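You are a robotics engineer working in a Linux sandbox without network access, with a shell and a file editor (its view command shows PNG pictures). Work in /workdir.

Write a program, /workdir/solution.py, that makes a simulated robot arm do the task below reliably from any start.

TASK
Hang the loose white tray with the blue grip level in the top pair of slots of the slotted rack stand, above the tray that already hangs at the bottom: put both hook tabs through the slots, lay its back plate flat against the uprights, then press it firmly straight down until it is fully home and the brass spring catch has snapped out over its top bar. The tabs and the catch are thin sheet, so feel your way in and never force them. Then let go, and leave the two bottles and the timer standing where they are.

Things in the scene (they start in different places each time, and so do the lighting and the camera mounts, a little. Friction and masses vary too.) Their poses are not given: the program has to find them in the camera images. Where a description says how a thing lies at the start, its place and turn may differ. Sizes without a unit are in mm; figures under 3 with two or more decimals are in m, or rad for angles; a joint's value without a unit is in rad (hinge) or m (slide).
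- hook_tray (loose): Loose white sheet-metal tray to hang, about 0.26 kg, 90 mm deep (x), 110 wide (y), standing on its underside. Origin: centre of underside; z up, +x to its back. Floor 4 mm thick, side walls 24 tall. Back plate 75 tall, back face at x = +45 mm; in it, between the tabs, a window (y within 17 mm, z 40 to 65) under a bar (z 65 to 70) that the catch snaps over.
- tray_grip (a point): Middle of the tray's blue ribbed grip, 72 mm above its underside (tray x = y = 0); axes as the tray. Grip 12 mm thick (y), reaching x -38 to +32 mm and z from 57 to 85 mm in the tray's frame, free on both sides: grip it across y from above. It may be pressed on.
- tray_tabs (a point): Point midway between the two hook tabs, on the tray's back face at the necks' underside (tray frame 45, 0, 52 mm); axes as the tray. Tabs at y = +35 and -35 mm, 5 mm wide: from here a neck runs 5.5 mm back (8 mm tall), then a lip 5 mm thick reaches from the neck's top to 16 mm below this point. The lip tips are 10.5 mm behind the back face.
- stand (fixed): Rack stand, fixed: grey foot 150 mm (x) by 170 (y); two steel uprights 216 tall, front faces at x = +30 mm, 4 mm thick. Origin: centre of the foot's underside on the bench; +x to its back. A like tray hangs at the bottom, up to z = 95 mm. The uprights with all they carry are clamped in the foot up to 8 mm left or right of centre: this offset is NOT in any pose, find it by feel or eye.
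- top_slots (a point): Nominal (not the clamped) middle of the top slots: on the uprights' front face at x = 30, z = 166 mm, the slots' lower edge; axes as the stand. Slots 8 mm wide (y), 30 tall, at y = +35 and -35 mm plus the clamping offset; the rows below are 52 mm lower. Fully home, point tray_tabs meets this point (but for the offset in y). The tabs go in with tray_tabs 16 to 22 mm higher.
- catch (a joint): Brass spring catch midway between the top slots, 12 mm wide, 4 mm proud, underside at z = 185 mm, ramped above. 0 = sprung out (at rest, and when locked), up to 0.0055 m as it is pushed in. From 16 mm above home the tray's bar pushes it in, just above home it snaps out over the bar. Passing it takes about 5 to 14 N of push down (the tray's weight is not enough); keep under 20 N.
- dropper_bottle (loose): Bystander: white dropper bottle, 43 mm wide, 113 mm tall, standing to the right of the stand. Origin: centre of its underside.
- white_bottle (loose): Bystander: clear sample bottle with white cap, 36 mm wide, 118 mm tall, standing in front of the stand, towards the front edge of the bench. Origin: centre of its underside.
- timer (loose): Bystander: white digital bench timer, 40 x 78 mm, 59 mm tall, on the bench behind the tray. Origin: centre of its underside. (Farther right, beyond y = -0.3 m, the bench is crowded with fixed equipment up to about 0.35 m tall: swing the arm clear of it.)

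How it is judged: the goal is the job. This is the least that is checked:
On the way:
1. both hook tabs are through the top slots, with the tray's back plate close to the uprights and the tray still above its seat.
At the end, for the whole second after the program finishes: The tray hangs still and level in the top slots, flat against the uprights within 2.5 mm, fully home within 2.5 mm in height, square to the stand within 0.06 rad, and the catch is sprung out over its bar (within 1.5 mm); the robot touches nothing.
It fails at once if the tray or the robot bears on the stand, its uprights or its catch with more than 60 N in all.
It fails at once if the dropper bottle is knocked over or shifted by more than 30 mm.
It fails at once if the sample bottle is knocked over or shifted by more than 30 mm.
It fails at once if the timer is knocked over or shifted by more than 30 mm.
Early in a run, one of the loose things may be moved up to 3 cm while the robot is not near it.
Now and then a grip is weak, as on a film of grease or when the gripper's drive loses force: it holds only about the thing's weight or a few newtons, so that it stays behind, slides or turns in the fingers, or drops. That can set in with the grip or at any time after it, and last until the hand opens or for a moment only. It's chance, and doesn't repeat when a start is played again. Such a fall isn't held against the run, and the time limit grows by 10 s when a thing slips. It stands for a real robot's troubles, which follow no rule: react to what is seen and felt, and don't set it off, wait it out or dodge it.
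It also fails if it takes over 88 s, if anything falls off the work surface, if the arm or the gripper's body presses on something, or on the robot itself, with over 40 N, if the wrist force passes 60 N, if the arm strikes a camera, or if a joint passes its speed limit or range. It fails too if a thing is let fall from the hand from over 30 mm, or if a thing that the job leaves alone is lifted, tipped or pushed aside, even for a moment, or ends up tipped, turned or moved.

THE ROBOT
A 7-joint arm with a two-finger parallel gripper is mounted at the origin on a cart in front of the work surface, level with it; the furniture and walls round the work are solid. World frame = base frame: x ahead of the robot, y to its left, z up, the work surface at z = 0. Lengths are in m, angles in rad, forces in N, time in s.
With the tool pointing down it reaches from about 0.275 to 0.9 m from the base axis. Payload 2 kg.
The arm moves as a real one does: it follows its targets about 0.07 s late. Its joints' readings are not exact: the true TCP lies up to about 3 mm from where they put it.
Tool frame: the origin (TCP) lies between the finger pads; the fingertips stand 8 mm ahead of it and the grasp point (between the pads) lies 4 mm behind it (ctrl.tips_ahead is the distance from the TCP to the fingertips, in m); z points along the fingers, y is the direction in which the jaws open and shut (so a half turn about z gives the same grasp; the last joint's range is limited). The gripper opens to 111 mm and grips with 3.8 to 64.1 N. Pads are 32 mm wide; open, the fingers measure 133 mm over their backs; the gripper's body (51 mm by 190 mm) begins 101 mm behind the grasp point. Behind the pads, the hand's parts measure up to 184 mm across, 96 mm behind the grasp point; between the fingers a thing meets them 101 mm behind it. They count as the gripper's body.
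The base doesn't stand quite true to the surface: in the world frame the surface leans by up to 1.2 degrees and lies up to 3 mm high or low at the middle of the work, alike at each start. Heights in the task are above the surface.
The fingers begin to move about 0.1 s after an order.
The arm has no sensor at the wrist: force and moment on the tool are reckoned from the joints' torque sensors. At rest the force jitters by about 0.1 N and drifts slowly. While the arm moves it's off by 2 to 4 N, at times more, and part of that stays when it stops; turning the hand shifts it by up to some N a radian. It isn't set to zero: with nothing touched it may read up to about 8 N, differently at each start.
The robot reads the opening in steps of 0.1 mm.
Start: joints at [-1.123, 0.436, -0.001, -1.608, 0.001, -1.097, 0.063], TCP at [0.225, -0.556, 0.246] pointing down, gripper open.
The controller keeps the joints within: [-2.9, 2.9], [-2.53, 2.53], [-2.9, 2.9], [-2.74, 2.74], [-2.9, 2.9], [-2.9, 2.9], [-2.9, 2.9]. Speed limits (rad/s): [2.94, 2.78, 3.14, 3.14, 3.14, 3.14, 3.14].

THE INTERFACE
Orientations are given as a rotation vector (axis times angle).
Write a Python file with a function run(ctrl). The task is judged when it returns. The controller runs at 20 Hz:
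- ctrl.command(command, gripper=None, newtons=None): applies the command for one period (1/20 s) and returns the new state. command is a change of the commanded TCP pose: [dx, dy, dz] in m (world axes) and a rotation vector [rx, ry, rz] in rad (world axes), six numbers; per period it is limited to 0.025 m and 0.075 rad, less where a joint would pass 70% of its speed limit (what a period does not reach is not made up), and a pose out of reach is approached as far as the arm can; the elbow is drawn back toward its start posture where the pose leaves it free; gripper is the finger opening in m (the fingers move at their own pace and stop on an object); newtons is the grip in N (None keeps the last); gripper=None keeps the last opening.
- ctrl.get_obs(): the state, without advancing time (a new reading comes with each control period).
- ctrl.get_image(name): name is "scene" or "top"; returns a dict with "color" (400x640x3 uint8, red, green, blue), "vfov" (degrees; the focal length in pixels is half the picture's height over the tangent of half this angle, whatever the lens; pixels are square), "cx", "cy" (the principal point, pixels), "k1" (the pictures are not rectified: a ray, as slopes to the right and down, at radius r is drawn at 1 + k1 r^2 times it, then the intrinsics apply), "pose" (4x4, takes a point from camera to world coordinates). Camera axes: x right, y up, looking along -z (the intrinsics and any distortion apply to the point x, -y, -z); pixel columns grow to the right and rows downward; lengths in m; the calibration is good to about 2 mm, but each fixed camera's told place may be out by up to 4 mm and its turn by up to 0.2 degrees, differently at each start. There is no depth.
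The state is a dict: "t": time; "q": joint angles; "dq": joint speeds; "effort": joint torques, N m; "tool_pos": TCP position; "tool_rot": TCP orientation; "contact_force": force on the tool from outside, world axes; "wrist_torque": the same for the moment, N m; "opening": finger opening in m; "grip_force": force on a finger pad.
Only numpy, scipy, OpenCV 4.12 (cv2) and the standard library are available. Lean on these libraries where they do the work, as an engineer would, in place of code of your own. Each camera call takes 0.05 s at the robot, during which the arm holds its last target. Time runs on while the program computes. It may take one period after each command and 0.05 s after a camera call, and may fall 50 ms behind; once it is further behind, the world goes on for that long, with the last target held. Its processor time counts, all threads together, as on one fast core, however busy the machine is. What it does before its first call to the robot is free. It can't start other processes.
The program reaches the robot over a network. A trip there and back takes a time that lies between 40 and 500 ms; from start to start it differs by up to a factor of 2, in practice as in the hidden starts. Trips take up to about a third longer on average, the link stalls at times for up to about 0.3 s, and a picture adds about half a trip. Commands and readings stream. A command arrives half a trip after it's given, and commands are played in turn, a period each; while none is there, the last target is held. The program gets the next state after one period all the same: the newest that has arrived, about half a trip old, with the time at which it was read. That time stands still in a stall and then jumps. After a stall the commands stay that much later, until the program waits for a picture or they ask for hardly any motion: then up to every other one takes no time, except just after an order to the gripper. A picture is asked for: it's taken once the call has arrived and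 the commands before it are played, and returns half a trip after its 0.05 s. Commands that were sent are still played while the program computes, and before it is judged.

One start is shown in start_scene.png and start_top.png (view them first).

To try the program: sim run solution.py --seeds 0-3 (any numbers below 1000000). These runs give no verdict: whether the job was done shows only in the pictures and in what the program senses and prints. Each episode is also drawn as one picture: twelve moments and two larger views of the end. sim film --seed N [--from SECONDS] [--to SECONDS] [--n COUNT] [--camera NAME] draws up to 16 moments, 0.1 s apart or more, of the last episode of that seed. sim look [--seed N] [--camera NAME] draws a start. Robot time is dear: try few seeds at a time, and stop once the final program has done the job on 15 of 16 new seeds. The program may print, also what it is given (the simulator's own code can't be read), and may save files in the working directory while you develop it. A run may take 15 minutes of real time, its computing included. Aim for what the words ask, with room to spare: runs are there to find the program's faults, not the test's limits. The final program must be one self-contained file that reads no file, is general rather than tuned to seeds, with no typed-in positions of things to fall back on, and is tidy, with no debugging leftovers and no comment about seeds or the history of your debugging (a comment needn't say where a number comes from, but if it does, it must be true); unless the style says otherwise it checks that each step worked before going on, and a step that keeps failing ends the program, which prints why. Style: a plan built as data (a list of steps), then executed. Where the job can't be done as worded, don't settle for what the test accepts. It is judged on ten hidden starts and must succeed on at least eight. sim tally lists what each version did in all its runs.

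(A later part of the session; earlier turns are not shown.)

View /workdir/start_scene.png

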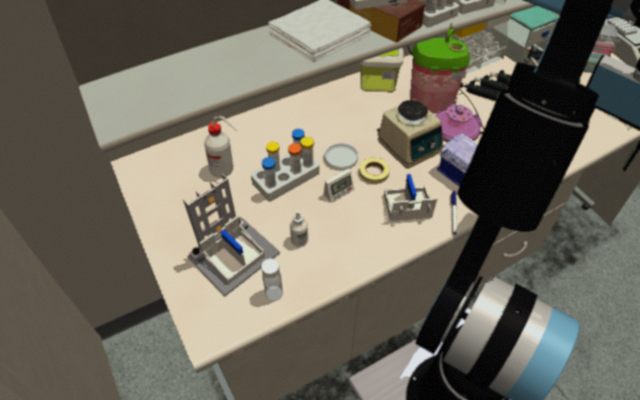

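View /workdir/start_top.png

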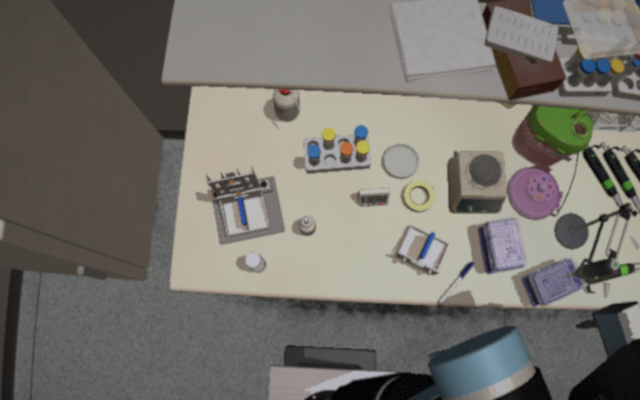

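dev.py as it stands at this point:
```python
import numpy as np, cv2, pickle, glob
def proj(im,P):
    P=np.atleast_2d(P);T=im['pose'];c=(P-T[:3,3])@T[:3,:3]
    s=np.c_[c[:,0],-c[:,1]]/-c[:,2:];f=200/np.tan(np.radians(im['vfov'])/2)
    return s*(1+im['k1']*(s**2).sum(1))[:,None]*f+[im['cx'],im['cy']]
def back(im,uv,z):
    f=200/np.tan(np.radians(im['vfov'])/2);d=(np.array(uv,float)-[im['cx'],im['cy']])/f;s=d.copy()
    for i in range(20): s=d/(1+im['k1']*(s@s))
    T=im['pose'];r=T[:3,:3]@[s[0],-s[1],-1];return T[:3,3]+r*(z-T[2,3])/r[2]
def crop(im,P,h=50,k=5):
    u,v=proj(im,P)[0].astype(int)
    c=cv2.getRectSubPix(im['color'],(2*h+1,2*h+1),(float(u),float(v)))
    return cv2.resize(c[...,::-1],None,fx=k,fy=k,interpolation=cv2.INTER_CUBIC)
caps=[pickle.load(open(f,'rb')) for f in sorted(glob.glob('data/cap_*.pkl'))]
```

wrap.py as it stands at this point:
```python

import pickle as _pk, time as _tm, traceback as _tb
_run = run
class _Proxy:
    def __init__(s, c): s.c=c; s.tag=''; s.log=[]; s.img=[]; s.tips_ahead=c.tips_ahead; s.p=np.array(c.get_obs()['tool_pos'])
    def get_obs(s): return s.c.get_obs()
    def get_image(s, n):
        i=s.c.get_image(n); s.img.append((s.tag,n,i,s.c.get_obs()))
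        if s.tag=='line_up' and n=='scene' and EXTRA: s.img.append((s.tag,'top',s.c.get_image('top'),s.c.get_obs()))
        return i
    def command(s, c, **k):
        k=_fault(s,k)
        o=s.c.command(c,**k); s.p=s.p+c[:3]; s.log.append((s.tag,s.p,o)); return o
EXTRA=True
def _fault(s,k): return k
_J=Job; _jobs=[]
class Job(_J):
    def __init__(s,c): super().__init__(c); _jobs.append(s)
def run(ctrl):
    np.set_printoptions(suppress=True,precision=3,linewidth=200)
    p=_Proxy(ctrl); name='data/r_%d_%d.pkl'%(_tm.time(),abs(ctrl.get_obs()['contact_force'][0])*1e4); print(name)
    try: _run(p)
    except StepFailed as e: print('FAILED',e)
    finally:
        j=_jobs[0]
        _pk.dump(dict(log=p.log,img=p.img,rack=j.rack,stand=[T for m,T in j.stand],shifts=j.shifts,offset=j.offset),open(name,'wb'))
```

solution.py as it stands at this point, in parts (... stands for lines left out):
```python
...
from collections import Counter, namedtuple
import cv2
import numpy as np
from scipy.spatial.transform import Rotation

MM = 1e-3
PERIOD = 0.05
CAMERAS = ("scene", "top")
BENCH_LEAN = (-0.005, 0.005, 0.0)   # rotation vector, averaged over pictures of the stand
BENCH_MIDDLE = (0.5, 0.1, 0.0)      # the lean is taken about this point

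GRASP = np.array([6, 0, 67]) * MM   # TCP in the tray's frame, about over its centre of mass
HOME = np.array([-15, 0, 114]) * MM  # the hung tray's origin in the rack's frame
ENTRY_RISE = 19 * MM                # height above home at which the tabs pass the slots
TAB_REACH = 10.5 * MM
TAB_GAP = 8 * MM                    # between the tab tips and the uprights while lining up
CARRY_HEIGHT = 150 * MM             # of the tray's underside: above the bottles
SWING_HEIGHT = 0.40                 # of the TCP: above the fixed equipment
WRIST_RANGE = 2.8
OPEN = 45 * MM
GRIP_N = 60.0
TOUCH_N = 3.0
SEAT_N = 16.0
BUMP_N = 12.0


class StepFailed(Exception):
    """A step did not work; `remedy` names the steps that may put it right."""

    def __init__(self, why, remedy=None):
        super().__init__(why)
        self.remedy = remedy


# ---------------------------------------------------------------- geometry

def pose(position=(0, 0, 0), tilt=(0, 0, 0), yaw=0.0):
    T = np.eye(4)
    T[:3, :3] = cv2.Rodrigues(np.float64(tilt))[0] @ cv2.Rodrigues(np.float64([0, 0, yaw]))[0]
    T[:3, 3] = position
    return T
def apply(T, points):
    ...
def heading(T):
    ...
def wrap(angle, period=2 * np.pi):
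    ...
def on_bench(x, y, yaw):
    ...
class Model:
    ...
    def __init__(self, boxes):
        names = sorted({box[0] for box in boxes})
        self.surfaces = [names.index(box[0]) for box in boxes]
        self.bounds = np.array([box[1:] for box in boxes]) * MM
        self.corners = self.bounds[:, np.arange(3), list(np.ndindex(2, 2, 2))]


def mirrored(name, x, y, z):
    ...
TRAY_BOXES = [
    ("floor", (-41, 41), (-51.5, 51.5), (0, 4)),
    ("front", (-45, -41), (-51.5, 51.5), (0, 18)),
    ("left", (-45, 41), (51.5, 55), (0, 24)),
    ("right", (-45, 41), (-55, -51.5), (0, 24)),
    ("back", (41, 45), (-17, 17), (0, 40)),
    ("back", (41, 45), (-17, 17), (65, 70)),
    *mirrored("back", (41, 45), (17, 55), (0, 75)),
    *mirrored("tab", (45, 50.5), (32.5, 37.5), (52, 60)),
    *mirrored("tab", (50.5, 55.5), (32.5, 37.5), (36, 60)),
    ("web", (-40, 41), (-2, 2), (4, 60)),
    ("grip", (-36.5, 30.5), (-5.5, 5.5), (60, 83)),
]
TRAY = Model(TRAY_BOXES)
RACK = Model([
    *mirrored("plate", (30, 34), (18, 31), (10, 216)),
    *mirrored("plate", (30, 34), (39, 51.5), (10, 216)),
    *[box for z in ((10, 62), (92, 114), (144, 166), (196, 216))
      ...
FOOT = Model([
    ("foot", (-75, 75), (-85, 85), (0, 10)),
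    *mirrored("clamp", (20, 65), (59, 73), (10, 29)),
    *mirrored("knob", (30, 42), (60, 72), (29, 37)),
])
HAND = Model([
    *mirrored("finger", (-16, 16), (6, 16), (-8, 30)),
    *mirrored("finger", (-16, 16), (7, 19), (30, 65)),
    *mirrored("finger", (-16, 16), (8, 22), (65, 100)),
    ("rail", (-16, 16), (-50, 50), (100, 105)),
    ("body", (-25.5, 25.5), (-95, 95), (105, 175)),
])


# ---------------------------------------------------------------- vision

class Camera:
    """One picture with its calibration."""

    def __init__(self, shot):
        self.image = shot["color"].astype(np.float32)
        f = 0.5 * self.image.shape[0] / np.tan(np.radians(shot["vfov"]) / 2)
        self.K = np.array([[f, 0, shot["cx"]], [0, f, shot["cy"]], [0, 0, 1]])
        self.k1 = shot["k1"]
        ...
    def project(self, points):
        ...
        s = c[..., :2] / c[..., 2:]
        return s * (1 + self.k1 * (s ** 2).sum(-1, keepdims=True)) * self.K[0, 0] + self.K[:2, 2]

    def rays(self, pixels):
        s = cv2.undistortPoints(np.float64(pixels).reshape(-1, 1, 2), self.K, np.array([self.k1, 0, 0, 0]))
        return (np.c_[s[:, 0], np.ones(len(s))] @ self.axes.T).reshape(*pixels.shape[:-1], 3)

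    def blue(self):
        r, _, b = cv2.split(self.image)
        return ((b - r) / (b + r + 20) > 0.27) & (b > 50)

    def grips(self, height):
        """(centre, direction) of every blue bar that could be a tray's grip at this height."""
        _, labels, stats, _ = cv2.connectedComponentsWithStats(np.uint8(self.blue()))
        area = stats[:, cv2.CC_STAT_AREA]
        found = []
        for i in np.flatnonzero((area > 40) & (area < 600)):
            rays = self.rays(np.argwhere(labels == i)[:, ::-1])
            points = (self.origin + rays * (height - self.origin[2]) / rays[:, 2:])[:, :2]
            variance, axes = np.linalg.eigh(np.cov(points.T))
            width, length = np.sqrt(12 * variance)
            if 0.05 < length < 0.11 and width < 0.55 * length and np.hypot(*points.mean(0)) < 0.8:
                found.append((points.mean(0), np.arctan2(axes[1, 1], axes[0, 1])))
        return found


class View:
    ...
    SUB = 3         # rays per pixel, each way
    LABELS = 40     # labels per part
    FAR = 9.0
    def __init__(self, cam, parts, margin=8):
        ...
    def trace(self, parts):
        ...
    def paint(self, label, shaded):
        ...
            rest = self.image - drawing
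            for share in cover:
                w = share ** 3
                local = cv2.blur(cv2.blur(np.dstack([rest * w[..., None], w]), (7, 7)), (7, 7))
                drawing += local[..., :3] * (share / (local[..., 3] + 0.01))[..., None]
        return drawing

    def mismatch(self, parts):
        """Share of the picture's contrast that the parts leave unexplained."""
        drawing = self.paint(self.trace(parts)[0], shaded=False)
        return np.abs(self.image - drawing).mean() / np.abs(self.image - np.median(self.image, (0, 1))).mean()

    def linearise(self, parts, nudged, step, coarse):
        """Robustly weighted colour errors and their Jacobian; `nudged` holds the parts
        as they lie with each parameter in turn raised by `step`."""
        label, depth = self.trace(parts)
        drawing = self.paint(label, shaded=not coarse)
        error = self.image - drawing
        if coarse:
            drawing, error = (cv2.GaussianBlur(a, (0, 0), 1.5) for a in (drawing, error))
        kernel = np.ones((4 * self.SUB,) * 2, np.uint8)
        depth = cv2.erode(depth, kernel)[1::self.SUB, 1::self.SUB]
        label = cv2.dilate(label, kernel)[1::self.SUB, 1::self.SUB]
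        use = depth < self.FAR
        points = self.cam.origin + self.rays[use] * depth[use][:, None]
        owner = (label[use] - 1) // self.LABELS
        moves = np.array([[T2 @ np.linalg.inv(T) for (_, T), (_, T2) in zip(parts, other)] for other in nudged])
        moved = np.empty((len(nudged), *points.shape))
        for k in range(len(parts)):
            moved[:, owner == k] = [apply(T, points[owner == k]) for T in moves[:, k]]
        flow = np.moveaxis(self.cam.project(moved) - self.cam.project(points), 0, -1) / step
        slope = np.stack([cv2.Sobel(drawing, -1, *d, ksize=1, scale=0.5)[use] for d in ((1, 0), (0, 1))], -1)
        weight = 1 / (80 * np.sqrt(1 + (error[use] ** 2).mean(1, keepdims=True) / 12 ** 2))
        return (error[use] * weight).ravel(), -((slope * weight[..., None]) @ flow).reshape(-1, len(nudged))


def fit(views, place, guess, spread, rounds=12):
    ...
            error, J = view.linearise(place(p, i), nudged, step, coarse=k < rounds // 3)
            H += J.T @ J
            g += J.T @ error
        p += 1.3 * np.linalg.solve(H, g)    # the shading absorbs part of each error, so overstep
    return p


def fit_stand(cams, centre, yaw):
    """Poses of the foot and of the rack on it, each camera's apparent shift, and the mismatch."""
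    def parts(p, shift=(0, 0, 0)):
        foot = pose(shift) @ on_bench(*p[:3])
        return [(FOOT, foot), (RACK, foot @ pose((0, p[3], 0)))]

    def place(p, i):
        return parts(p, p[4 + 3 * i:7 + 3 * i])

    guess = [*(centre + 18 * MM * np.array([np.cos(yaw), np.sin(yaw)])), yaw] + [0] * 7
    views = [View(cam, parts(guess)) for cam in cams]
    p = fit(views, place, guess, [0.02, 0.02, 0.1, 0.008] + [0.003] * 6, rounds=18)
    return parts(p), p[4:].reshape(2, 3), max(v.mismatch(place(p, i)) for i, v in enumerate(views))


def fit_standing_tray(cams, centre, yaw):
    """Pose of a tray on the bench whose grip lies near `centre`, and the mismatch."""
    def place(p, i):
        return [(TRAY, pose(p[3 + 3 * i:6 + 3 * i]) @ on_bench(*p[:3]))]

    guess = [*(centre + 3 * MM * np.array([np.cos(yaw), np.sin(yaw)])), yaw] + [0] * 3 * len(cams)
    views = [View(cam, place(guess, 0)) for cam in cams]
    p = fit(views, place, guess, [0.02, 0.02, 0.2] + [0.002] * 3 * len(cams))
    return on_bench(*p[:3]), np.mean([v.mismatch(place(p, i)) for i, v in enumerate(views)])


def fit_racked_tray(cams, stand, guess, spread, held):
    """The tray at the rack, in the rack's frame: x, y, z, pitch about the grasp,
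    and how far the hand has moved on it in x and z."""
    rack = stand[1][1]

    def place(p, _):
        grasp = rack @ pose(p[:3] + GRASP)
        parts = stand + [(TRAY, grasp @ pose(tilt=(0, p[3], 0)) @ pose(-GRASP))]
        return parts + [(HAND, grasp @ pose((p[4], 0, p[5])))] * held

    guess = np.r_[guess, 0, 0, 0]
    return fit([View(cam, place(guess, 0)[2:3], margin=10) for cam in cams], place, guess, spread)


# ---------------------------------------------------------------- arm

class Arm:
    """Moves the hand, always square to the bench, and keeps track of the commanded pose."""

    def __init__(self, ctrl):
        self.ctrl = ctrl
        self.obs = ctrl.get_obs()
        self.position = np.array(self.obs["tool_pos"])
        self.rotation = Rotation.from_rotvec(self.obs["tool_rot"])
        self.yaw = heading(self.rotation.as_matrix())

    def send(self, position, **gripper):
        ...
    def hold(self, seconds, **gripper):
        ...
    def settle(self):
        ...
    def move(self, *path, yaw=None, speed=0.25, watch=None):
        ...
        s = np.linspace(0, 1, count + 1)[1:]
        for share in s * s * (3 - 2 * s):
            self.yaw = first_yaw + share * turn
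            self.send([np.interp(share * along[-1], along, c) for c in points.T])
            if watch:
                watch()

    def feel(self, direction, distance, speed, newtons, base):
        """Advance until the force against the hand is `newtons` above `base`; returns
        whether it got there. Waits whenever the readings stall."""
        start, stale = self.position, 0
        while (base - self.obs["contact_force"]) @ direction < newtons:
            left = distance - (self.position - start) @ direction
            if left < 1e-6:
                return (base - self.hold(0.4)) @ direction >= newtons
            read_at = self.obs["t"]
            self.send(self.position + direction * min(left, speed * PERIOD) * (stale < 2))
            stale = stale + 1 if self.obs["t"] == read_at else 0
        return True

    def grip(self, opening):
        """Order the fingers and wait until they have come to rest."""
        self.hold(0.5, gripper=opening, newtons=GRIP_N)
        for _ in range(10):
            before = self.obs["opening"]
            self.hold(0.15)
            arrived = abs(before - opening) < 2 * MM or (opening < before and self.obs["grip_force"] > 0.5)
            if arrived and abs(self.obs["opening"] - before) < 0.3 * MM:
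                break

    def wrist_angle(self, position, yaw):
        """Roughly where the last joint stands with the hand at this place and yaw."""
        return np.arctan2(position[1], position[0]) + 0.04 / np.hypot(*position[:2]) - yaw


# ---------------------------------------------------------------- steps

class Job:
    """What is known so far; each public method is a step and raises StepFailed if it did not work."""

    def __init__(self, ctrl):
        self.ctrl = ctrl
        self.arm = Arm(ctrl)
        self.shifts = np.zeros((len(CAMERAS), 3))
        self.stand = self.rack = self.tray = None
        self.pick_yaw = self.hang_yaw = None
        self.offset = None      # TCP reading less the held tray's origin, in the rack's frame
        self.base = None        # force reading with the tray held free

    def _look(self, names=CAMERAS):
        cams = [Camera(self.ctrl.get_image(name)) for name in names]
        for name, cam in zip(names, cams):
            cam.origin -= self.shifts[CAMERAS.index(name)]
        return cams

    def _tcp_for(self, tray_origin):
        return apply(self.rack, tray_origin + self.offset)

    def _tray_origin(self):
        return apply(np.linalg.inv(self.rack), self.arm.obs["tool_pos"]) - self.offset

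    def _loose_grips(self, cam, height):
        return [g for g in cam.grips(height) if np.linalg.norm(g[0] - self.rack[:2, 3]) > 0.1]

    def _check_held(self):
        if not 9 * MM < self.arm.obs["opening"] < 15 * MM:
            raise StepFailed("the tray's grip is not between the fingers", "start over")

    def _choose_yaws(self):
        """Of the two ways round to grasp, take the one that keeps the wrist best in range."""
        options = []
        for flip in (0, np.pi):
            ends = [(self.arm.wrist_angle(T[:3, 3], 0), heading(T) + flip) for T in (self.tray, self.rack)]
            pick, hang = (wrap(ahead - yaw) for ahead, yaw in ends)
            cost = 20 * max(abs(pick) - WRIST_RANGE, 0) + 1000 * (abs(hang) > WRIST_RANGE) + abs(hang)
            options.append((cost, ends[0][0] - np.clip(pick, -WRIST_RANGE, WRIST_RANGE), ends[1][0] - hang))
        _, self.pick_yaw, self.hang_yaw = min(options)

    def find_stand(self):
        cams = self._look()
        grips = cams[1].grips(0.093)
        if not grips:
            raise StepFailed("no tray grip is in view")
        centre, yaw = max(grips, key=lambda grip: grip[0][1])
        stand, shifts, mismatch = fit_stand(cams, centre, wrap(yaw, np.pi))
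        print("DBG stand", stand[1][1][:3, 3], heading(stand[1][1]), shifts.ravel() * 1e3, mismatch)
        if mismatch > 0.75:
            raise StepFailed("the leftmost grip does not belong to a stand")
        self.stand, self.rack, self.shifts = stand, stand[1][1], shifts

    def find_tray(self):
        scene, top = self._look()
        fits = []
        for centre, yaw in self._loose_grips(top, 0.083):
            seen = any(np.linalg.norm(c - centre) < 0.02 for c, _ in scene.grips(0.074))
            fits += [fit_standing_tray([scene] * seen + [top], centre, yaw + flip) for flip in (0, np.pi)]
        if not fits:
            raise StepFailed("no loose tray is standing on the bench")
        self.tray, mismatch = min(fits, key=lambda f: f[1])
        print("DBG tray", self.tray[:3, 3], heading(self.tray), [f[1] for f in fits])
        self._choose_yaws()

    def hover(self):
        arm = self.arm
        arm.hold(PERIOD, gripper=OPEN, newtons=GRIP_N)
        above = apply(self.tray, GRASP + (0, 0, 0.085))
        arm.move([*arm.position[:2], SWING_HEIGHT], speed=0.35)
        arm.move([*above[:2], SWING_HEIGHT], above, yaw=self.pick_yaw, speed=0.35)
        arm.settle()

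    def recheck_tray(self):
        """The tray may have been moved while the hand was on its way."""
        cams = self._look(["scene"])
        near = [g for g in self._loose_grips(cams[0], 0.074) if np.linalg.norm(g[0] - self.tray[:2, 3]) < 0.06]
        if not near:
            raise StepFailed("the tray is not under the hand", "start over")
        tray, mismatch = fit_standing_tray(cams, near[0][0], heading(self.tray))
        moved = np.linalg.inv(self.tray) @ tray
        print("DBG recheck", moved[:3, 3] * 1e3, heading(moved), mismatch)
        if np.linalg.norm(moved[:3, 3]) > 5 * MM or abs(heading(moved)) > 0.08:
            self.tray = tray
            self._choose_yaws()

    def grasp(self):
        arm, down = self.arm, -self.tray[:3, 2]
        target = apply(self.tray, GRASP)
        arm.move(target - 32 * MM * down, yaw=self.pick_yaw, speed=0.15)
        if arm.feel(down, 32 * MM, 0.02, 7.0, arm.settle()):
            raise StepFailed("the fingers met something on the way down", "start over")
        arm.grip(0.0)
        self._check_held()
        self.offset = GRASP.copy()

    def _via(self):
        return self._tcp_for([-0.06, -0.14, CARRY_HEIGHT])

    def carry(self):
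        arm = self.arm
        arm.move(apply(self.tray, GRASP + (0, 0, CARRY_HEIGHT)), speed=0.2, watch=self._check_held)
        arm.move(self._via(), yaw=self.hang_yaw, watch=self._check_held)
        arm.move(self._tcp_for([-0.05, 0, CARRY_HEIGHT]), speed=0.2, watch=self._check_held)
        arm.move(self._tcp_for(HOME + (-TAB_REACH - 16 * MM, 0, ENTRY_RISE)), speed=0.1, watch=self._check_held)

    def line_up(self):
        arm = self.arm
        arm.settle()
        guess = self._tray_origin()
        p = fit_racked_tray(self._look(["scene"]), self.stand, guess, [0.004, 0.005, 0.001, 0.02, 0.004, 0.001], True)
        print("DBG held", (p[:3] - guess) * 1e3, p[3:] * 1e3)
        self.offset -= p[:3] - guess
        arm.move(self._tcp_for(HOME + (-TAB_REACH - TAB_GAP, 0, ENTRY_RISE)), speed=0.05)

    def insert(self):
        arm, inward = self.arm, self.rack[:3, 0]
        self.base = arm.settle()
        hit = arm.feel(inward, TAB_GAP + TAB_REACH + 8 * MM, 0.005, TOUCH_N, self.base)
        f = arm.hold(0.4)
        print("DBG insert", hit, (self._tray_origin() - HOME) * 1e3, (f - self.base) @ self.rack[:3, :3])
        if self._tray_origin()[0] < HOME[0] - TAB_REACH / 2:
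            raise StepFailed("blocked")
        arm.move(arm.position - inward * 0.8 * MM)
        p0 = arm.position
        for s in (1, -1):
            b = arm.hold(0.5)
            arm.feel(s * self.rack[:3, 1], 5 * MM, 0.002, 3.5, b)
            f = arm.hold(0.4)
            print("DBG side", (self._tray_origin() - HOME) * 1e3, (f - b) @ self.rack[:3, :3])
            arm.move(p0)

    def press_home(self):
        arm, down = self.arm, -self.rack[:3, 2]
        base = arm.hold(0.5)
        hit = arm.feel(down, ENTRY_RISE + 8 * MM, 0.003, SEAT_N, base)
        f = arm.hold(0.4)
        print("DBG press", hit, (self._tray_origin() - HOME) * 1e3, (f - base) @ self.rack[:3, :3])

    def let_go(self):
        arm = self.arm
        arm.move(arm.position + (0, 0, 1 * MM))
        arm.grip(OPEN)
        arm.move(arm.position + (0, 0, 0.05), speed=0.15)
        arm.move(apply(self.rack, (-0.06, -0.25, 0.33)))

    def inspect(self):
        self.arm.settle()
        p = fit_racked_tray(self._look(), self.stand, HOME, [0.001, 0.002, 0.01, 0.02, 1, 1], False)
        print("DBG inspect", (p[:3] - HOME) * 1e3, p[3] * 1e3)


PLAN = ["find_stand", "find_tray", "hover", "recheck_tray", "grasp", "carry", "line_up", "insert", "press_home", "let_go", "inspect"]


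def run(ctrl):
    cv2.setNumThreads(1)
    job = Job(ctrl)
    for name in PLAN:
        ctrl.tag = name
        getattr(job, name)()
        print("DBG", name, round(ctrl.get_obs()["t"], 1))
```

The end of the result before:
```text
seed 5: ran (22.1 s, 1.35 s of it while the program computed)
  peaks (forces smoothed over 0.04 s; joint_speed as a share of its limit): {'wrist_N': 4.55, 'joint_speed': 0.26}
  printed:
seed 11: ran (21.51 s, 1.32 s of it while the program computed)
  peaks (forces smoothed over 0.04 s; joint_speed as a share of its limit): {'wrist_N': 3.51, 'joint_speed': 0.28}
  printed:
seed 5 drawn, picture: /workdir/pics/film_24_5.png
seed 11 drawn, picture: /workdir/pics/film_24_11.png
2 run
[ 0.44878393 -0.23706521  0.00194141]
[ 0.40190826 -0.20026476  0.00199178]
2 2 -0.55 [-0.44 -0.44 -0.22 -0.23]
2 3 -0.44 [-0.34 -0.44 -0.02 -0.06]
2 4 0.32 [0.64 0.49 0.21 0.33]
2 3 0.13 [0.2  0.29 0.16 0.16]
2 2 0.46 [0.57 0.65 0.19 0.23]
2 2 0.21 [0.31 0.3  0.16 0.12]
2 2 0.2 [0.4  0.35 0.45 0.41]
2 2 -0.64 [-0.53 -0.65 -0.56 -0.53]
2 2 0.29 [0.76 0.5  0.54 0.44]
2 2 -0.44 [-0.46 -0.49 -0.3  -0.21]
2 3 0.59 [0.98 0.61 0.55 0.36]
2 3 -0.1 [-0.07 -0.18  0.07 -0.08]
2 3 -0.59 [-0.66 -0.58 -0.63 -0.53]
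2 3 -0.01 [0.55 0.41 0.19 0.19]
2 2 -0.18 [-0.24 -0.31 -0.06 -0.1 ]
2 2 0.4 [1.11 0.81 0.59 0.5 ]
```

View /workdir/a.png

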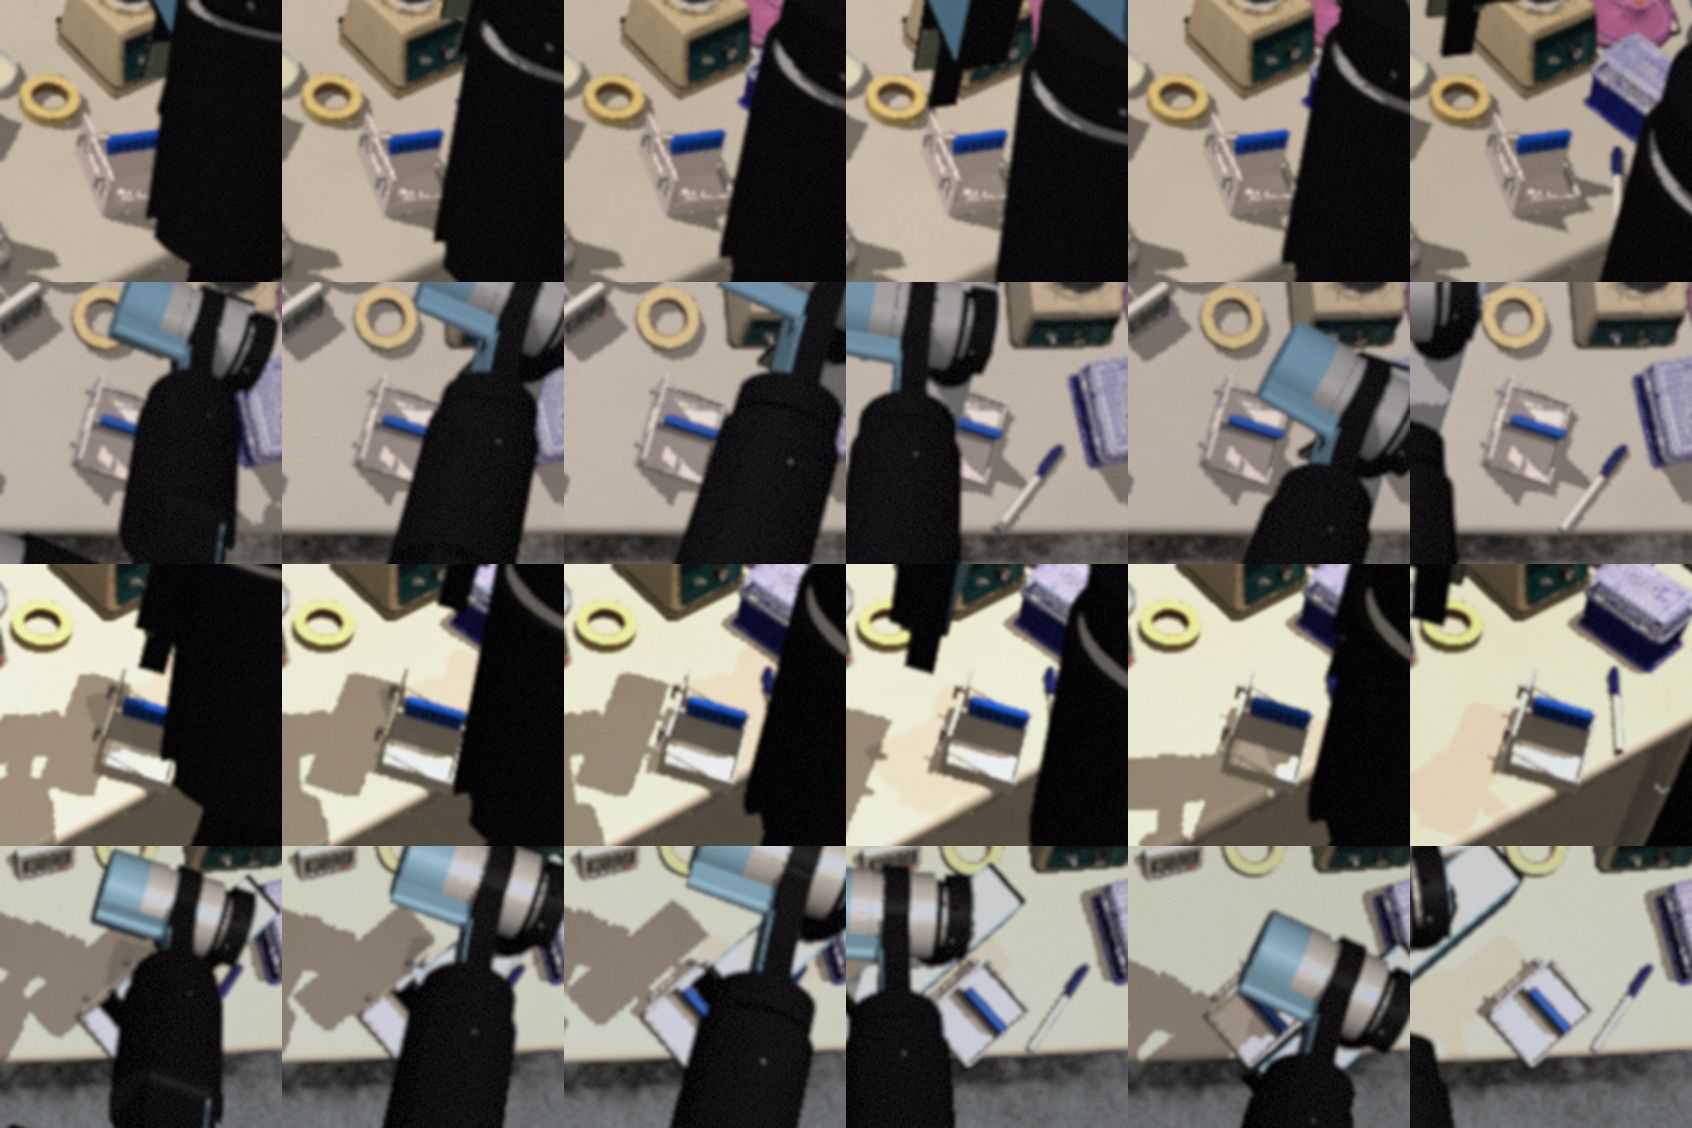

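```bash
cd /workdir; python3 - <<'E'
s=open('solution.py').read()
def rep(a,b,new):
    global s
    i=s.index(a);j=s.index(b,i) if b else len(s)
    s=s[:i]+new+s[j:]
rep('GRASP = np','class StepFailed','''CLUTTER_Y = -0.33                   # only fixed equipment lies farther right
REACH = 0.8

GRASP = np.array([6, 0, 67]) * MM       # TCP in the tray's frame, about over its centre of mass
PUSH = np.array([18, 0, 93]) * MM       # the same, with the shut fingertips on top of the grip
HOME = np.array([-15, 0, 114]) * MM     # the hung tray's origin in the rack's frame
ENTRY_RISE = 19 * MM                    # height above home at which the tabs pass the slots
TAB_REACH = 10.5 * MM
LOOK_GAP = 15 * MM                      # from the tab tips to the uprights, when lining up
# Sideways and upward offsets at which to try the slots, in turn.
SLOT_SEARCH = np.array([(0, 0), (-2, 0), (2, 0), (0, 3), (0, -3), (-4, 0), (4, 0)]) * MM

CARRY_HEIGHT = 160 * MM     # of the tray's underside: above the bottles
CLEAR_HEIGHT = 0.29         # of the TCP: above the stand
SWING_HEIGHT = 0.40         # of the TCP: above the fixed equipment
WRIST_RANGE = 2.8

OPEN = 50 * MM
GRIP_N = 60.0
TOUCH_N = 3.0
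BUMP_N = 6.0
LOCK_TEST_N = 6.0
SEAT_N = 16.0
CREEP = 1 * MM              # speed, per second, as a force limit is neared
MIN_OVERLAP = 0.6           # of a fitted grip with the blue in the picture


''')
rep('class StepFailed','# ----','''class StepFailed(Exception):
    """A step did not work; `remedy` is a key of REMEDIES, or None to just try it again."""

    def __init__(self, why, remedy=None):
        super().__init__(why)
        self.remedy = remedy


''')
s=s.replace('''        self.surfaces = [names.index(box[0]) for box in boxes]
''','''        self.surfaces = [names.index(box[0]) for box in boxes]
        self.grip = names.index("grip") if "grip" in names else None
''')
rep('            if 0.05 < length','        return found','''            centre = points.mean(0)
            if 0.05 < length < 0.11 and width < 0.55 * length and np.hypot(*centre) < REACH and centre[1] > CLUTTER_Y:
                found.append((centre, np.arctan2(axes[1, 1], axes[0, 1])))
''')
rep('    def blue(self)','    def grips','')
s=s.replace('np.uint8(self.blue())','np.uint8(blue(self.image))')
s=s.replace('''class Camera:
''','''def blue(image):
    r, _, b = cv2.split(image)
    return ((b - r) / (b + r + 20) > 0.24) & (b > 35)


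class Camera:
''')
rep('    def mismatch','    def linearise','''    def residual(self, parts):
        return np.abs(self.image - self.paint(self.trace(parts)[0], shaded=True)).mean()

    def grip_overlap(self, parts, k):
        """Intersection over union of part k's grip, as drawn, and the blue blobs it touches."""
        label = self.trace(parts)[0][1::self.SUB, 1::self.SUB].astype(int)
        drawn = (label - 1 - self.LABELS * k) // 3 == parts[k][0].grip
        blobs = cv2.connectedComponents(np.uint8(blue(self.image)))[1]
        seen = np.isin(blobs, blobs[drawn]) & (blobs > 0)
        return (drawn & seen).sum() / max((drawn | seen).sum(), 1)

''')
rep('def fit_stand','# ---------------------------------------------------------------- arm','''def grip_to_origin(centre, yaw, behind):
    return [*(centre + behind * np.array([np.cos(yaw), np.sin(yaw)])), yaw]


def fit_stand(cams, centre, yaw):
    """The foot and the rack on it, from the place of the bottom tray's grip.
    Also returns each camera's apparent shift, and the grip overlap."""
    def parts(p, shift=(0, 0, 0)):
        foot = pose(shift) @ on_bench(*p[:3])
        return [(FOOT, foot), (RACK, foot @ pose((0, p[3], 0)))]

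    def place(p, i):
        return parts(p, p[4 + 3 * i:7 + 3 * i])

    guess = grip_to_origin(centre, yaw, 18 * MM) + [0] * 7
    views = [View(cam, parts(guess)) for cam in cams]
    p = fit(views, place, guess, [0.02, 0.02, 0.1, 0.008] + [0.003] * 6, rounds=18)
    overlap = min(view.grip_overlap(place(p, i), 1) for i, view in enumerate(views))
    return parts(p), p[4:].reshape(2, 3), overlap


def fit_standing_tray(cams, centre, yaws):
    """Pose of a tray on the bench with its grip near `centre`, facing
    whichever of `yaws` fits best. Also returns the grip overlap."""
    def place(p, i):
        return [(TRAY, pose(p[3 + 3 * i:6 + 3 * i]) @ on_bench(*p[:3]))]

    def misfit(p):
        return sum(np.log(view.residual(place(p, i))) for i, view in enumerate(views))

    guesses = [grip_to_origin(centre, yaw, 3 * MM) + [0] * 3 * len(cams) for yaw in yaws]
    views = [View(cam, [place(guess, 0)[0] for guess in guesses], margin=5) for cam in cams]
    p = min((fit(views, place, guess, [0.02, 0.02, 0.2] + [0.002] * 3 * len(cams)) for guess in guesses), key=misfit)
    return on_bench(*p[:3]), min(view.grip_overlap(place(p, i), 0) for i, view in enumerate(views))


Sighting = namedtuple("Sighting", "origin pitch slip overlap")


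def fit_racked_tray(cam, stand, origin, spread, held):
    """The tray at the rack: its origin in the rack's frame (expected within `spread` of
    `origin`), its pitch about the grasp, and how far it has slipped in the hand."""
    def place(p, _):
        grasp = stand[1][1] @ pose(p[:3] + GRASP)
        parts = stand + [(TRAY, grasp @ pose(tilt=(0, p[3], 0)) @ pose(-GRASP))]
        return parts + [(HAND, grasp @ pose((p[4], 0, p[5])))] * held

    guess = np.r_[origin, 0, 0, 0]
    view = View(cam, place(guess, 0)[2:3], margin=10)
    p = fit([view], place, guess, [*spread, 0.02, 0.004, spread[2]], rounds=15)
    return Sighting(p[:3], p[3], np.hypot(*p[4:]), view.grip_overlap(place(p, 0), 2))


''')
rep('    def feel(','    def grip(','''    def feel(self, direction, distance, speed, newtons, base):
        """Advance until the force against the hand is `newtons` more than in `base`, and
        return whether it got there. Slows as the force grows; waits while the readings stall."""
        start, stale = self.position, 0
        while (force := (base - self.obs["contact_force"]) @ direction) < newtons:
            left = distance - (self.position - start) @ direction
            if left < 1e-6:
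                return (base - self.hold(0.4)) @ direction >= newtons
            pace = np.clip(speed * (1 - force / newtons), CREEP, speed) if stale < 2 else 0
            read_at = self.obs["t"]
            self.send(self.position + direction * min(left, pace * PERIOD))
            stale = stale + 1 if self.obs["t"] == read_at else 0
        return True

    def ease_off(self, direction, newtons, base):
        """Draw back from a contact until it pushes with no more than `newtons`."""
        for _ in range(4):
            excess = (base - self.hold(0.45)) @ direction - newtons
            if excess < 0.5:
                break
            self.move(self.position - direction * excess / self.STIFFNESS)

''')
s=s.replace('''keeps track of the commanded pose."""
''','''keeps track of the commanded pose."""

    STIFFNESS = 7 / MM      # N/m, roughly, against a hard contact
''')
rep('    def wrist_angle','# ----','''
def choose_yaws(tray, rack):
    """Hand yaws for picking and for hanging: of the two ways round to grasp, the one that
    keeps the last joint in range. A little beyond its range, the closing fingers turn the tray."""
    ahead = np.array([np.arctan2(y, x) + 0.04 / np.hypot(x, y) for x, y in (tray[:2, 3], rack[:2, 3])])

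    def cost(joint):
        pick, hang = np.abs(joint)
        return 20 * max(pick - WRIST_RANGE, 0) + 1000 * (hang > WRIST_RANGE) + hang

    joint = min((wrap(ahead - [heading(tray), heading(rack)] - flip) for flip in (0, np.pi)), key=cost)
    return ahead - np.clip(joint, -WRIST_RANGE, WRIST_RANGE)


''')
rep('class Job',None,'''class Job:
    """What is known so far. Each public method is a step, and raises StepFailed if it did not work."""

    def __init__(self, ctrl):
        self.ctrl = ctrl
        self.arm = Arm(ctrl)
        self.park = np.array([*self.arm.position[:2], SWING_HEIGHT])
        self.shifts = np.zeros((len(CAMERAS), 3))   # make both cameras agree on the stand
        self.stand = self.rack = self.tray = None
        self.pick_yaw = self.hang_yaw = None
        self.offset = GRASP     # TCP reading less the held tray's origin, in the rack's frame
        self.free = None        # force reading with the held tray touching nothing
        self.slot_try = 0

    def _look(self, name):
        cam = Camera(self.ctrl.get_image(name))
        cam.origin -= self.shifts[CAMERAS.index(name)]
        return cam

    def _tcp_for(self, tray_origin):
        return apply(self.rack, tray_origin + self.offset)

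    def _from_home(self):
        """Where the held tray is, from its home, in the rack's axes."""
        return apply(np.linalg.inv(self.rack), self.ctrl.get_obs()["tool_pos"]) - self.offset - HOME

    def _entry(self, gap):
        """TCP position with the tab tips `gap` in front of the slots."""
        return self._tcp_for(HOME + (-TAB_REACH - gap, 0, ENTRY_RISE) + (0, *SLOT_SEARCH[self.slot_try]))

    def _corridor(self):
        """TCP positions beside the stand and in front of it, where the tray clears the uprights."""
        return [self._tcp_for(np.array([x, y, CARRY_HEIGHT])) for x, y in ((-0.06, -0.14), (-0.052, 0))]

    def _loose_grips(self, cam, height):
        return [grip for grip in cam.grips(height) if np.linalg.norm(grip[0] - self.rack[:2, 3]) > 0.1]

    def _check_held(self, remedy="search"):
        if not 9 * MM < self.arm.obs["opening"] < 15 * MM:
            raise StepFailed("the tray's grip is not between the fingers", remedy)

    def _check_lifting(self):
        self._check_held("regrip")
        if self.arm.obs["grip_force"] < GRIP_N / 3:
            raise StepFailed("the gripper has lost its force", "set down")

    def _sight_held(self, spread):
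        """Correct the held tray's place by eye, and return how far it has slipped."""
        self.arm.settle()
        self._check_held()
        cam = self._look("scene")
        expected = HOME + self._from_home()
        seen = fit_racked_tray(cam, self.stand, expected, spread, held=True)
        if seen.overlap < MIN_OVERLAP or seen.slip > 10 * MM or abs(seen.pitch) > 0.06:
            raise StepFailed("the tray has slid or turned in the fingers", "put back")
        self.offset = self.offset - (seen.origin - expected)
        return seen.slip

    def find_stand(self):
        cams = [self._look(name) for name in CAMERAS]
        grips = cams[1].grips(0.093)
        if not grips:
            raise StepFailed("no tray's grip is in view")
        centre, yaw = max(grips, key=lambda grip: grip[0][1])
        stand, shifts, overlap = fit_stand(cams, centre, wrap(yaw, np.pi))
        if overlap < MIN_OVERLAP:
            raise StepFailed("the stand does not fit the pictures")
        self.stand, self.rack, self.shifts = stand, stand[1][1], shifts

    def find_tray(self):
        scene, top = (self._look(name) for name in CAMERAS)
        fits = []
        for centre, yaw in self._loose_grips(top, 0.083):
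            in_both = any(np.linalg.norm(other - centre) < 0.03 for other, _ in scene.grips(0.074))
            fits.append(fit_standing_tray([scene, top] if in_both else [top], centre, (yaw, yaw + np.pi)))
        tray, overlap = max(fits, key=lambda found: found[1], default=(None, 0))
        if overlap < MIN_OVERLAP:
            raise StepFailed("no loose tray is standing upright on the bench")
        self.tray = tray
        self.pick_yaw, self.hang_yaw = choose_yaws(tray, self.rack)

    def approach(self, height):
        """Go to a place near the tray from which the arm does not hide it from the scene camera."""
        arm = self.arm
        x, y = self.tray[:2, 3]
        lookout = np.array([x, max(y, 0.4 * y), 0.2])
        arm.hold(PERIOD, gripper=OPEN, newtons=GRIP_N)
        arm.move([*arm.position[:2], height], speed=0.35)
        arm.move([*lookout[:2], height], lookout, yaw=self.pick_yaw, speed=0.35)

    def recheck_tray(self):
        """The tray may have been moved while the hand was on its way."""
        self.arm.settle()
        cam = self._look("scene")
        near = [c for c, _ in self._loose_grips(cam, 0.074) if np.linalg.norm(c - self.tray[:2, 3]) < 0.06]
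        tray, overlap = fit_standing_tray([cam], near[0], [heading(self.tray)]) if near else (None, 0)
        if overlap < MIN_OVERLAP:
            raise StepFailed("the tray is no longer where it was", "search")
        change = np.linalg.inv(self.tray) @ tray
        if np.linalg.norm(change[:3, 3]) > 4 * MM or abs(heading(change)) > 0.06:
            self.tray = tray
            self.pick_yaw, self.hang_yaw = choose_yaws(tray, self.rack)

    def grasp(self):
        arm, up, drop = self.arm, self.tray[:3, 2], 34 * MM
        target = apply(self.tray, GRASP)
        arm.move(target + 0.1 * up, yaw=self.pick_yaw)
        arm.move(target + drop * up, speed=0.15)
        if arm.feel(-up, drop, 0.012, BUMP_N, arm.settle()):
            raise StepFailed("the fingers met something on the way down", "regrip")
        arm.grip(0.0)
        self._check_lifting()
        self.offset, self.slot_try = GRASP, 0

    def lift(self):
        self.arm.move(apply(self.tray, GRASP + (0, 0, CARRY_HEIGHT)), speed=0.15, watch=self._check_lifting)

    def carry(self):
        beside, before = self._corridor()
        self.arm.move(beside, yaw=self.hang_yaw, watch=self._check_held)
        self.arm.move(before, speed=0.2, watch=self._check_held)
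        self.arm.move(self._entry(LOOK_GAP), speed=0.1, watch=self._check_held)

    def line_up(self):
        """One camera gives no depth, so this leans on the tray's height as the arm reckons it."""
        slip = self._sight_held(spread=(4 * MM, 5 * MM, 1 * MM))
        self.arm.move(self._entry(5 * MM + slip), speed=0.05)

    def insert(self):
        """Feel forward until the back plate lies on the uprights."""
        arm, inward = self.arm, self.rack[:3, 0]
        self.free = arm.settle()
        touched = arm.feel(inward, 5 * MM - self._from_home()[0], 0.004, TOUCH_N, self.free)
        if touched:
            arm.ease_off(inward, 2.0, self.free)
        self._check_held()
        if not touched:
            self._sight_held(spread=(6 * MM, 2 * MM, 1 * MM))
        if self._from_home()[0] < -TAB_REACH / 2:
            raise StepFailed("the tabs met the uprights, not the slots", "realign")

    def realign(self):
        """The tabs' touch has given the depth: look again with that, then try the next offset."""
        self.offset = self.offset + (self._from_home()[0] + TAB_REACH, 0, 0)
        self.arm.move(self.arm.position - 3 * MM * self.rack[:3, 0], speed=0.03)
        if self.slot_try == 0:
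            before = self._from_home()
            self._sight_held(spread=(0.3 * MM, 3 * MM, 4 * MM))
            _, dy, dz = np.abs(self._from_home() - before)
            self.slot_try = int(dy < 0.8 * MM and dz < 2 * MM)
        elif self.slot_try + 1 < len(SLOT_SEARCH):
            self.slot_try += 1
        else:
            raise StepFailed("the slots cannot be found", "put back")
        self.arm.move(self._entry(2.5 * MM), speed=0.03)

    def press_home(self):
        arm, down = self.arm, -self.rack[:3, 2]
        stopped = arm.feel(down, self._from_home()[2] + 7 * MM, 0.004, SEAT_N, self.free)
        arm.hold(0.3)
        height = self._from_home()[2]
        if not stopped:
            raise StepFailed("the fingers slid along the grip", "push")
        arm.ease_off(down, 0.0, self.free)
        if height > 12 * MM:
            raise StepFailed("the hooks stand on the slots' edges", "insert again")
        if height > 4 * MM:
            raise StepFailed("the tray stopped above its seat", "push")

    def test_lock(self):
        """Pull up gently: a catch that has snapped out stops the tray within about a millimetre."""
        arm, up = self.arm, self.rack[:3, 2]
        seat = arm.position
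        locked = arm.feel(up, 5 * MM, 0.003, LOCK_TEST_N, self.free)
        arm.move(seat, speed=0.01)
        if not locked:
            raise StepFailed("the catch does not hold the tray down", "push")

    def let_go(self):
        self.arm.grip(OPEN)
        if self.arm.obs["opening"] < OPEN - 10 * MM:
            raise StepFailed("the fingers did not open")

    def stand_back(self):
        """Leave the hung tray, to where the hand neither hides nor shades it."""
        self.arm.move([*self.arm.position[:2], CLEAR_HEIGHT], speed=0.15)
        self.arm.move(apply(self.rack, (-0.06, -0.2, CLEAR_HEIGHT + 0.04)))

    def inspect(self):
        self.arm.settle()
        seen = fit_racked_tray(self._look("scene"), self.stand, HOME, (0.5 * MM, 2 * MM, 10 * MM), held=False)
        if seen.overlap < MIN_OVERLAP or abs(seen.origin[2] - HOME[2]) > 4 * MM:
            raise StepFailed("the tray is not seen at home in the top slots", "push")

    # The steps below are only used to put a failure right.

    def raise_to_entry(self):
        self.arm.move(self._entry(-TAB_REACH + 3 * MM), speed=0.02)

    def push_on_grip(self):
        """Seat the hanging tray with the shut fingertips, which needs no friction."""
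        arm, up, rise = self.arm, self.rack[:3, 2], 24 * MM
        target = apply(self.rack, HOME + PUSH + (0, self.offset[1], 0))
        arm.move([*arm.position[:2], max(arm.position[2], target[2] + rise)], speed=0.1)
        arm.move([*target[:2], arm.position[2]], target + rise * up, speed=0.2)
        arm.grip(0.0)
        base = arm.settle()
        found = arm.feel(-up, rise + 6 * MM, 0.006, TOUCH_N, base)
        seated = found and arm.feel(-up, (arm.position - target) @ up + 8 * MM, 0.004, SEAT_N + 1, base)
        arm.hold(0.3)
        height = (arm.obs["tool_pos"] - target) @ up
        arm.move(target + rise * up, speed=0.05)
        if not seated:
            raise StepFailed("no tray hangs in the top slots", "search")
        if height > 4 * MM:
            raise StepFailed("the tray does not go home")

    def carry_back(self):
        arm, inward = self.arm, self.rack[:3, 0]
        beside, before = self._corridor()
        if self._from_home()[0] > -TAB_REACH - 5 * MM:
            if arm.feel(-inward, self._from_home()[0] + TAB_REACH + 5 * MM, 0.006, TOUCH_N + 1, arm.settle()):
                arm.feel(inward, 8 * MM, 0.004, TOUCH_N, self.free)
                raise StepFailed("the tray is hooked in the slots", "press on")
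        arm.move(before, speed=0.1, watch=self._check_held)
        arm.move(beside, watch=self._check_held)
        arm.move(apply(self.tray, GRASP + (0, 0, CARRY_HEIGHT)), yaw=self.pick_yaw, watch=self._check_held)

    def set_down(self):
        """Lower the tray to where it was picked up; it may hang lower in the fingers than it did."""
        arm, up = self.arm, self.tray[:3, 2]
        target = apply(self.tray, GRASP)
        height = min((arm.position - target) @ up, 30 * MM)
        arm.move(target + height * up, speed=0.15)
        arm.feel(-up, height, 0.012, TOUCH_N + 1, arm.settle())

    def leave_bench(self):
        """Swing back to above the starting place, from where both cameras see the whole bench."""
        arm = self.arm
        arm.move([*arm.position[:2], SWING_HEIGHT], speed=0.3)
        arm.move([0.45, min(arm.position[1], 0), SWING_HEIGHT], self.park, speed=0.4,
                 yaw=np.arctan2(self.park[1], self.park[0]))
        arm.settle()


# ---------------------------------------------------------------- plan

Step = namedtuple("Step", "name args", defaults=[()])
Remedy = namedtuple("Remedy", "steps resume_at")

PLAN = [
    Step("find_stand"),
    Step("find_tray"),
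    Step("approach", (SWING_HEIGHT,)),
    Step("recheck_tray"),
    Step("grasp"),
    Step("lift"),
    Step("carry"),
    Step("line_up"),
    Step("insert"),
    Step("press_home"),
    Step("test_lock"),
    Step("let_go"),
    Step("stand_back"),
    Step("inspect"),
]

REGRIP = [Step("let_go"), Step("approach", (0.2,))]
REMEDIES = {
    "regrip": Remedy(REGRIP, "recheck_tray"),
    "set down": Remedy([Step("set_down"), *REGRIP], "recheck_tray"),
    "put back": Remedy([Step("carry_back"), Step("set_down"), *REGRIP], "recheck_tray"),
    "search": Remedy([Step("let_go"), Step("leave_bench")], "find_tray"),
    "realign": Remedy([Step("realign")], "insert"),
    "insert again": Remedy([Step("raise_to_entry")], "insert"),
    "press on": Remedy([], "press_home"),
    "push": Remedy([Step("let_go"), Step("push_on_grip")], "stand_back"),
}

TRIES = 3
TRIES_FOR = {"insert": len(SLOT_SEARCH) + 3}


def run(ctrl):
    cv2.setNumThreads(1)
    job = Job(ctrl)
    failures = Counter()
    todo = list(PLAN)
    while todo:
        step = todo.pop(0)
        try:
            getattr(job, step.name)(*step.args)
        except StepFailed as failure:
            failures[step.name] += 1
            print(f"{ctrl.get_obs()['t']:.1f} s, {step.name}: {failure}")
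            if failures[step.name] >= TRIES_FOR.get(step.name, TRIES):
                print(f"Giving up: {step.name} keeps failing.")
                return
            if failure.remedy is None:
                todo.insert(0, step)
            else:
                remedy = REMEDIES[failure.remedy]
                todo = remedy.steps + PLAN[[s.name for s in PLAN].index(remedy.resume_at):]
    print("The tray hangs in the top slots.")
''')
open('solution.py','w').write(s)
E
cat > wrap.py <<'E'

import pickle as _pk, time as _tm, traceback as _tb
_run = run
SIDE=False
def _fault(s,k): return k
class _Proxy:
    def __init__(s, c): s.c=c; s.tag=''; s.t0=0; s.log=[]; s.img=[]; s.notes=[]; s.tips_ahead=c.tips_ahead; s.p=np.array(c.get_obs()['tool_pos'])
    def get_obs(s): return s.c.get_obs()
    def get_image(s, n):
        i=s.c.get_image(n); s.img.append((s.tag,n,i,s.c.get_obs()))
        if s.tag=='line_up' and n=='scene' and SIDE: s.img.append((s.tag,'top',s.c.get_image('top'),s.c.get_obs()))
        return i
    def command(s, c, **k):
        k=_fault(s,k)
        o=s.c.command(c,**k); s.p=s.p+c[:3]; s.log.append((s.tag,s.p,o)); return o
_J=Job; _jobs=[]
class Job(_J):
    def __init__(s,c): super().__init__(c); _jobs.append(s)
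    def insert(s):
        super().insert()
        if SIDE:
            a=s.arm;p0=a.position;ys=[]
            for sg in (1,-1):
                b=a.hold(0.5); a.feel(sg*s.rack[:3,1],5*MM,0.003,4,b); a.hold(.3); ys.append(s._from_home()); a.move(p0)
            a.hold(.3)
            print('   side',np.array(ys)[:,1]*1e3,'centre',np.mean(ys,0)[1]*1e3); s.ctrl.notes.append(('side',np.mean(ys,0)+HOME+s.offset))
def _w(name):
    f=getattr(Job,name)
    def g(s,*a):
        s.ctrl.tag=name; n=len(s.ctrl.log); s.ctrl.t0=s.ctrl.get_obs()['t']
        try: f(s,*a)
        finally:
            if name in('insert','press_home','test_lock','push_on_grip') and s.free is not None:
                F=np.array([o['contact_force']-s.free for _,_,o in s.ctrl.log[n:]])@s.rack[:3,:3]
                print('  ',name,round(s.ctrl.get_obs()['t'],1),s._from_home()*1e3,'F',F.min(0).round(1),F.max(0).round(1))
                s.ctrl.notes.append((name,s._from_home()+HOME+s.offset))
    setattr(Job,name,g)
for _n in [n for n in dir(_J) if n[0]!='_']: _w(_n)
def _spy(name,fmt):
    f=globals()[name]
    def g(*a,**k):
        r=f(*a,**k); print('  ',name,fmt(r,a)); return r
    globals()[name]=g
_spy('fit_stand',lambda r,a:(r[0][1][1][:2,3],round(float(heading(r[0][1][1])),2),round(float(r[2]),2)))
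_spy('fit_standing_tray',lambda r,a:(r[0][:2,3],round(float(heading(r[0])),2),round(float(r[1]),2),len(a[0])))
_spy('fit_racked_tray',lambda r,a:((r.origin-a[2])*1e3,np.array([r.pitch,r.slip*1e3,r.overlap])))
def run(ctrl):
    np.set_printoptions(suppress=True,precision=3,linewidth=200)
    p=_Proxy(ctrl); name='data/r_%d_%d.pkl'%(_tm.time(),abs(ctrl.get_obs()['contact_force'][0])*1e4); print(name)
    try: _run(p)
    finally:
        j=_jobs[0]
        print('   max q7',max([abs(o['q'][6]) for _,_,o in p.log]+[0]).round(2),'min grip',min([o['grip_force'] for t,_,o in p.log if t in('lift','carry','line_up','insert','press_home')]+[99]))
        _pk.dump(dict(log=p.log,img=p.img,notes=p.notes,rack=j.rack,stand=[T for m,T in j.stand or []],shifts=j.shifts,offset=j.offset),open(name,'wb'))
E
cat > t6.py <<'E'
from solution import *
import solution
from dev import caps
np.set_printoptions(suppress=True,precision=2,linewidth=200)
for d in caps:
    cams=[Camera(d[n][0]) for n in CAMERAS]
    g=cams[1].grips(.083);g.sort(key=lambda a:a[0][1]);c,y=g[0]
    c2,y2=max(cams[1].grips(.093),key=lambda a:a[0][1])
    st,sh,ov=fit_stand(cams,c2,wrap(y2,np.pi))
    for cam,s in zip(cams,sh): cam.origin-=s
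    R=[];old=View.residual
    def spy(v,p): R.append(old(v,p));return R[-1]
    View.residual=spy
    T,o=fit_standing_tray(cams,c,(y,y+np.pi));View.residual=old
    R=np.log(R)
    print(len(g),round(ov,2),round(o,2),round(heading(T),2),R[:2]-R[2:],min(np.linalg.norm(x[0]-c) for x in cams[0].grips(.074)).round(3),choose_yaws(T,st[1][1]))
E
OPENBLAS_NUM_THREADS=1 python3 t6.py
```

```text
2 0.66 0.67 1.91 [-0.39 -0.21] 0.003 [1.91 0.05]
2 0.65 0.51 1.91 [-0.44 -0.11] 0.001 [ 1.91 -0.29]
2 0.74 0.69 -1.32 [0.44 0.3 ] 0.004 [-1.32  0.27]
2 0.67 0.51 -0.39 [0.33 0.21] 0.006 [-0.39 -0.25]
2 0.75 0.54 0.27 [0.64 0.23] 0.011 [ 0.27 -0.25]
2 0.75 0.77 0.68 [0.23 0.12] 0.008 [ 0.68 -0.13]
2 0.71 0.73 0.07 [0.32 0.4 ] 0.002 [0.07 0.16]
2 0.62 0.6 2.79 [-0.53 -0.43] 0.002 [ 2.79 -0.07]
2 0.59 0.41 0.35 [0.54 0.5 ] 0.011 [0.35 0.17]
2 0.75 0.51 1.24 [-0.48 -0.2 ] 0.005 [ 1.24 -0.16]
2 0.6 0.54 -0.92 [0.55 0.34] 0.004 [-0.92 -0.22]
2 0.72 0.74 1.28 [-0.14 -0.06] 0.002 [ 1.28 -0.28]
2 0.73 0.45 2.75 [-0.48 -0.5 ] 0.011 [ 2.75 -0.2 ]
2 0.62 0.57 0.77 [0.38 0.17] 0.001 [ 0.77 -0.14]
2 0.66 0.58 1.85 [-0.3  -0.08] 0.003 [1.85 0.21]
2 0.69 0.67 -1.73 [0.73 0.53] 0.003 [-1.73 -0.28]
```

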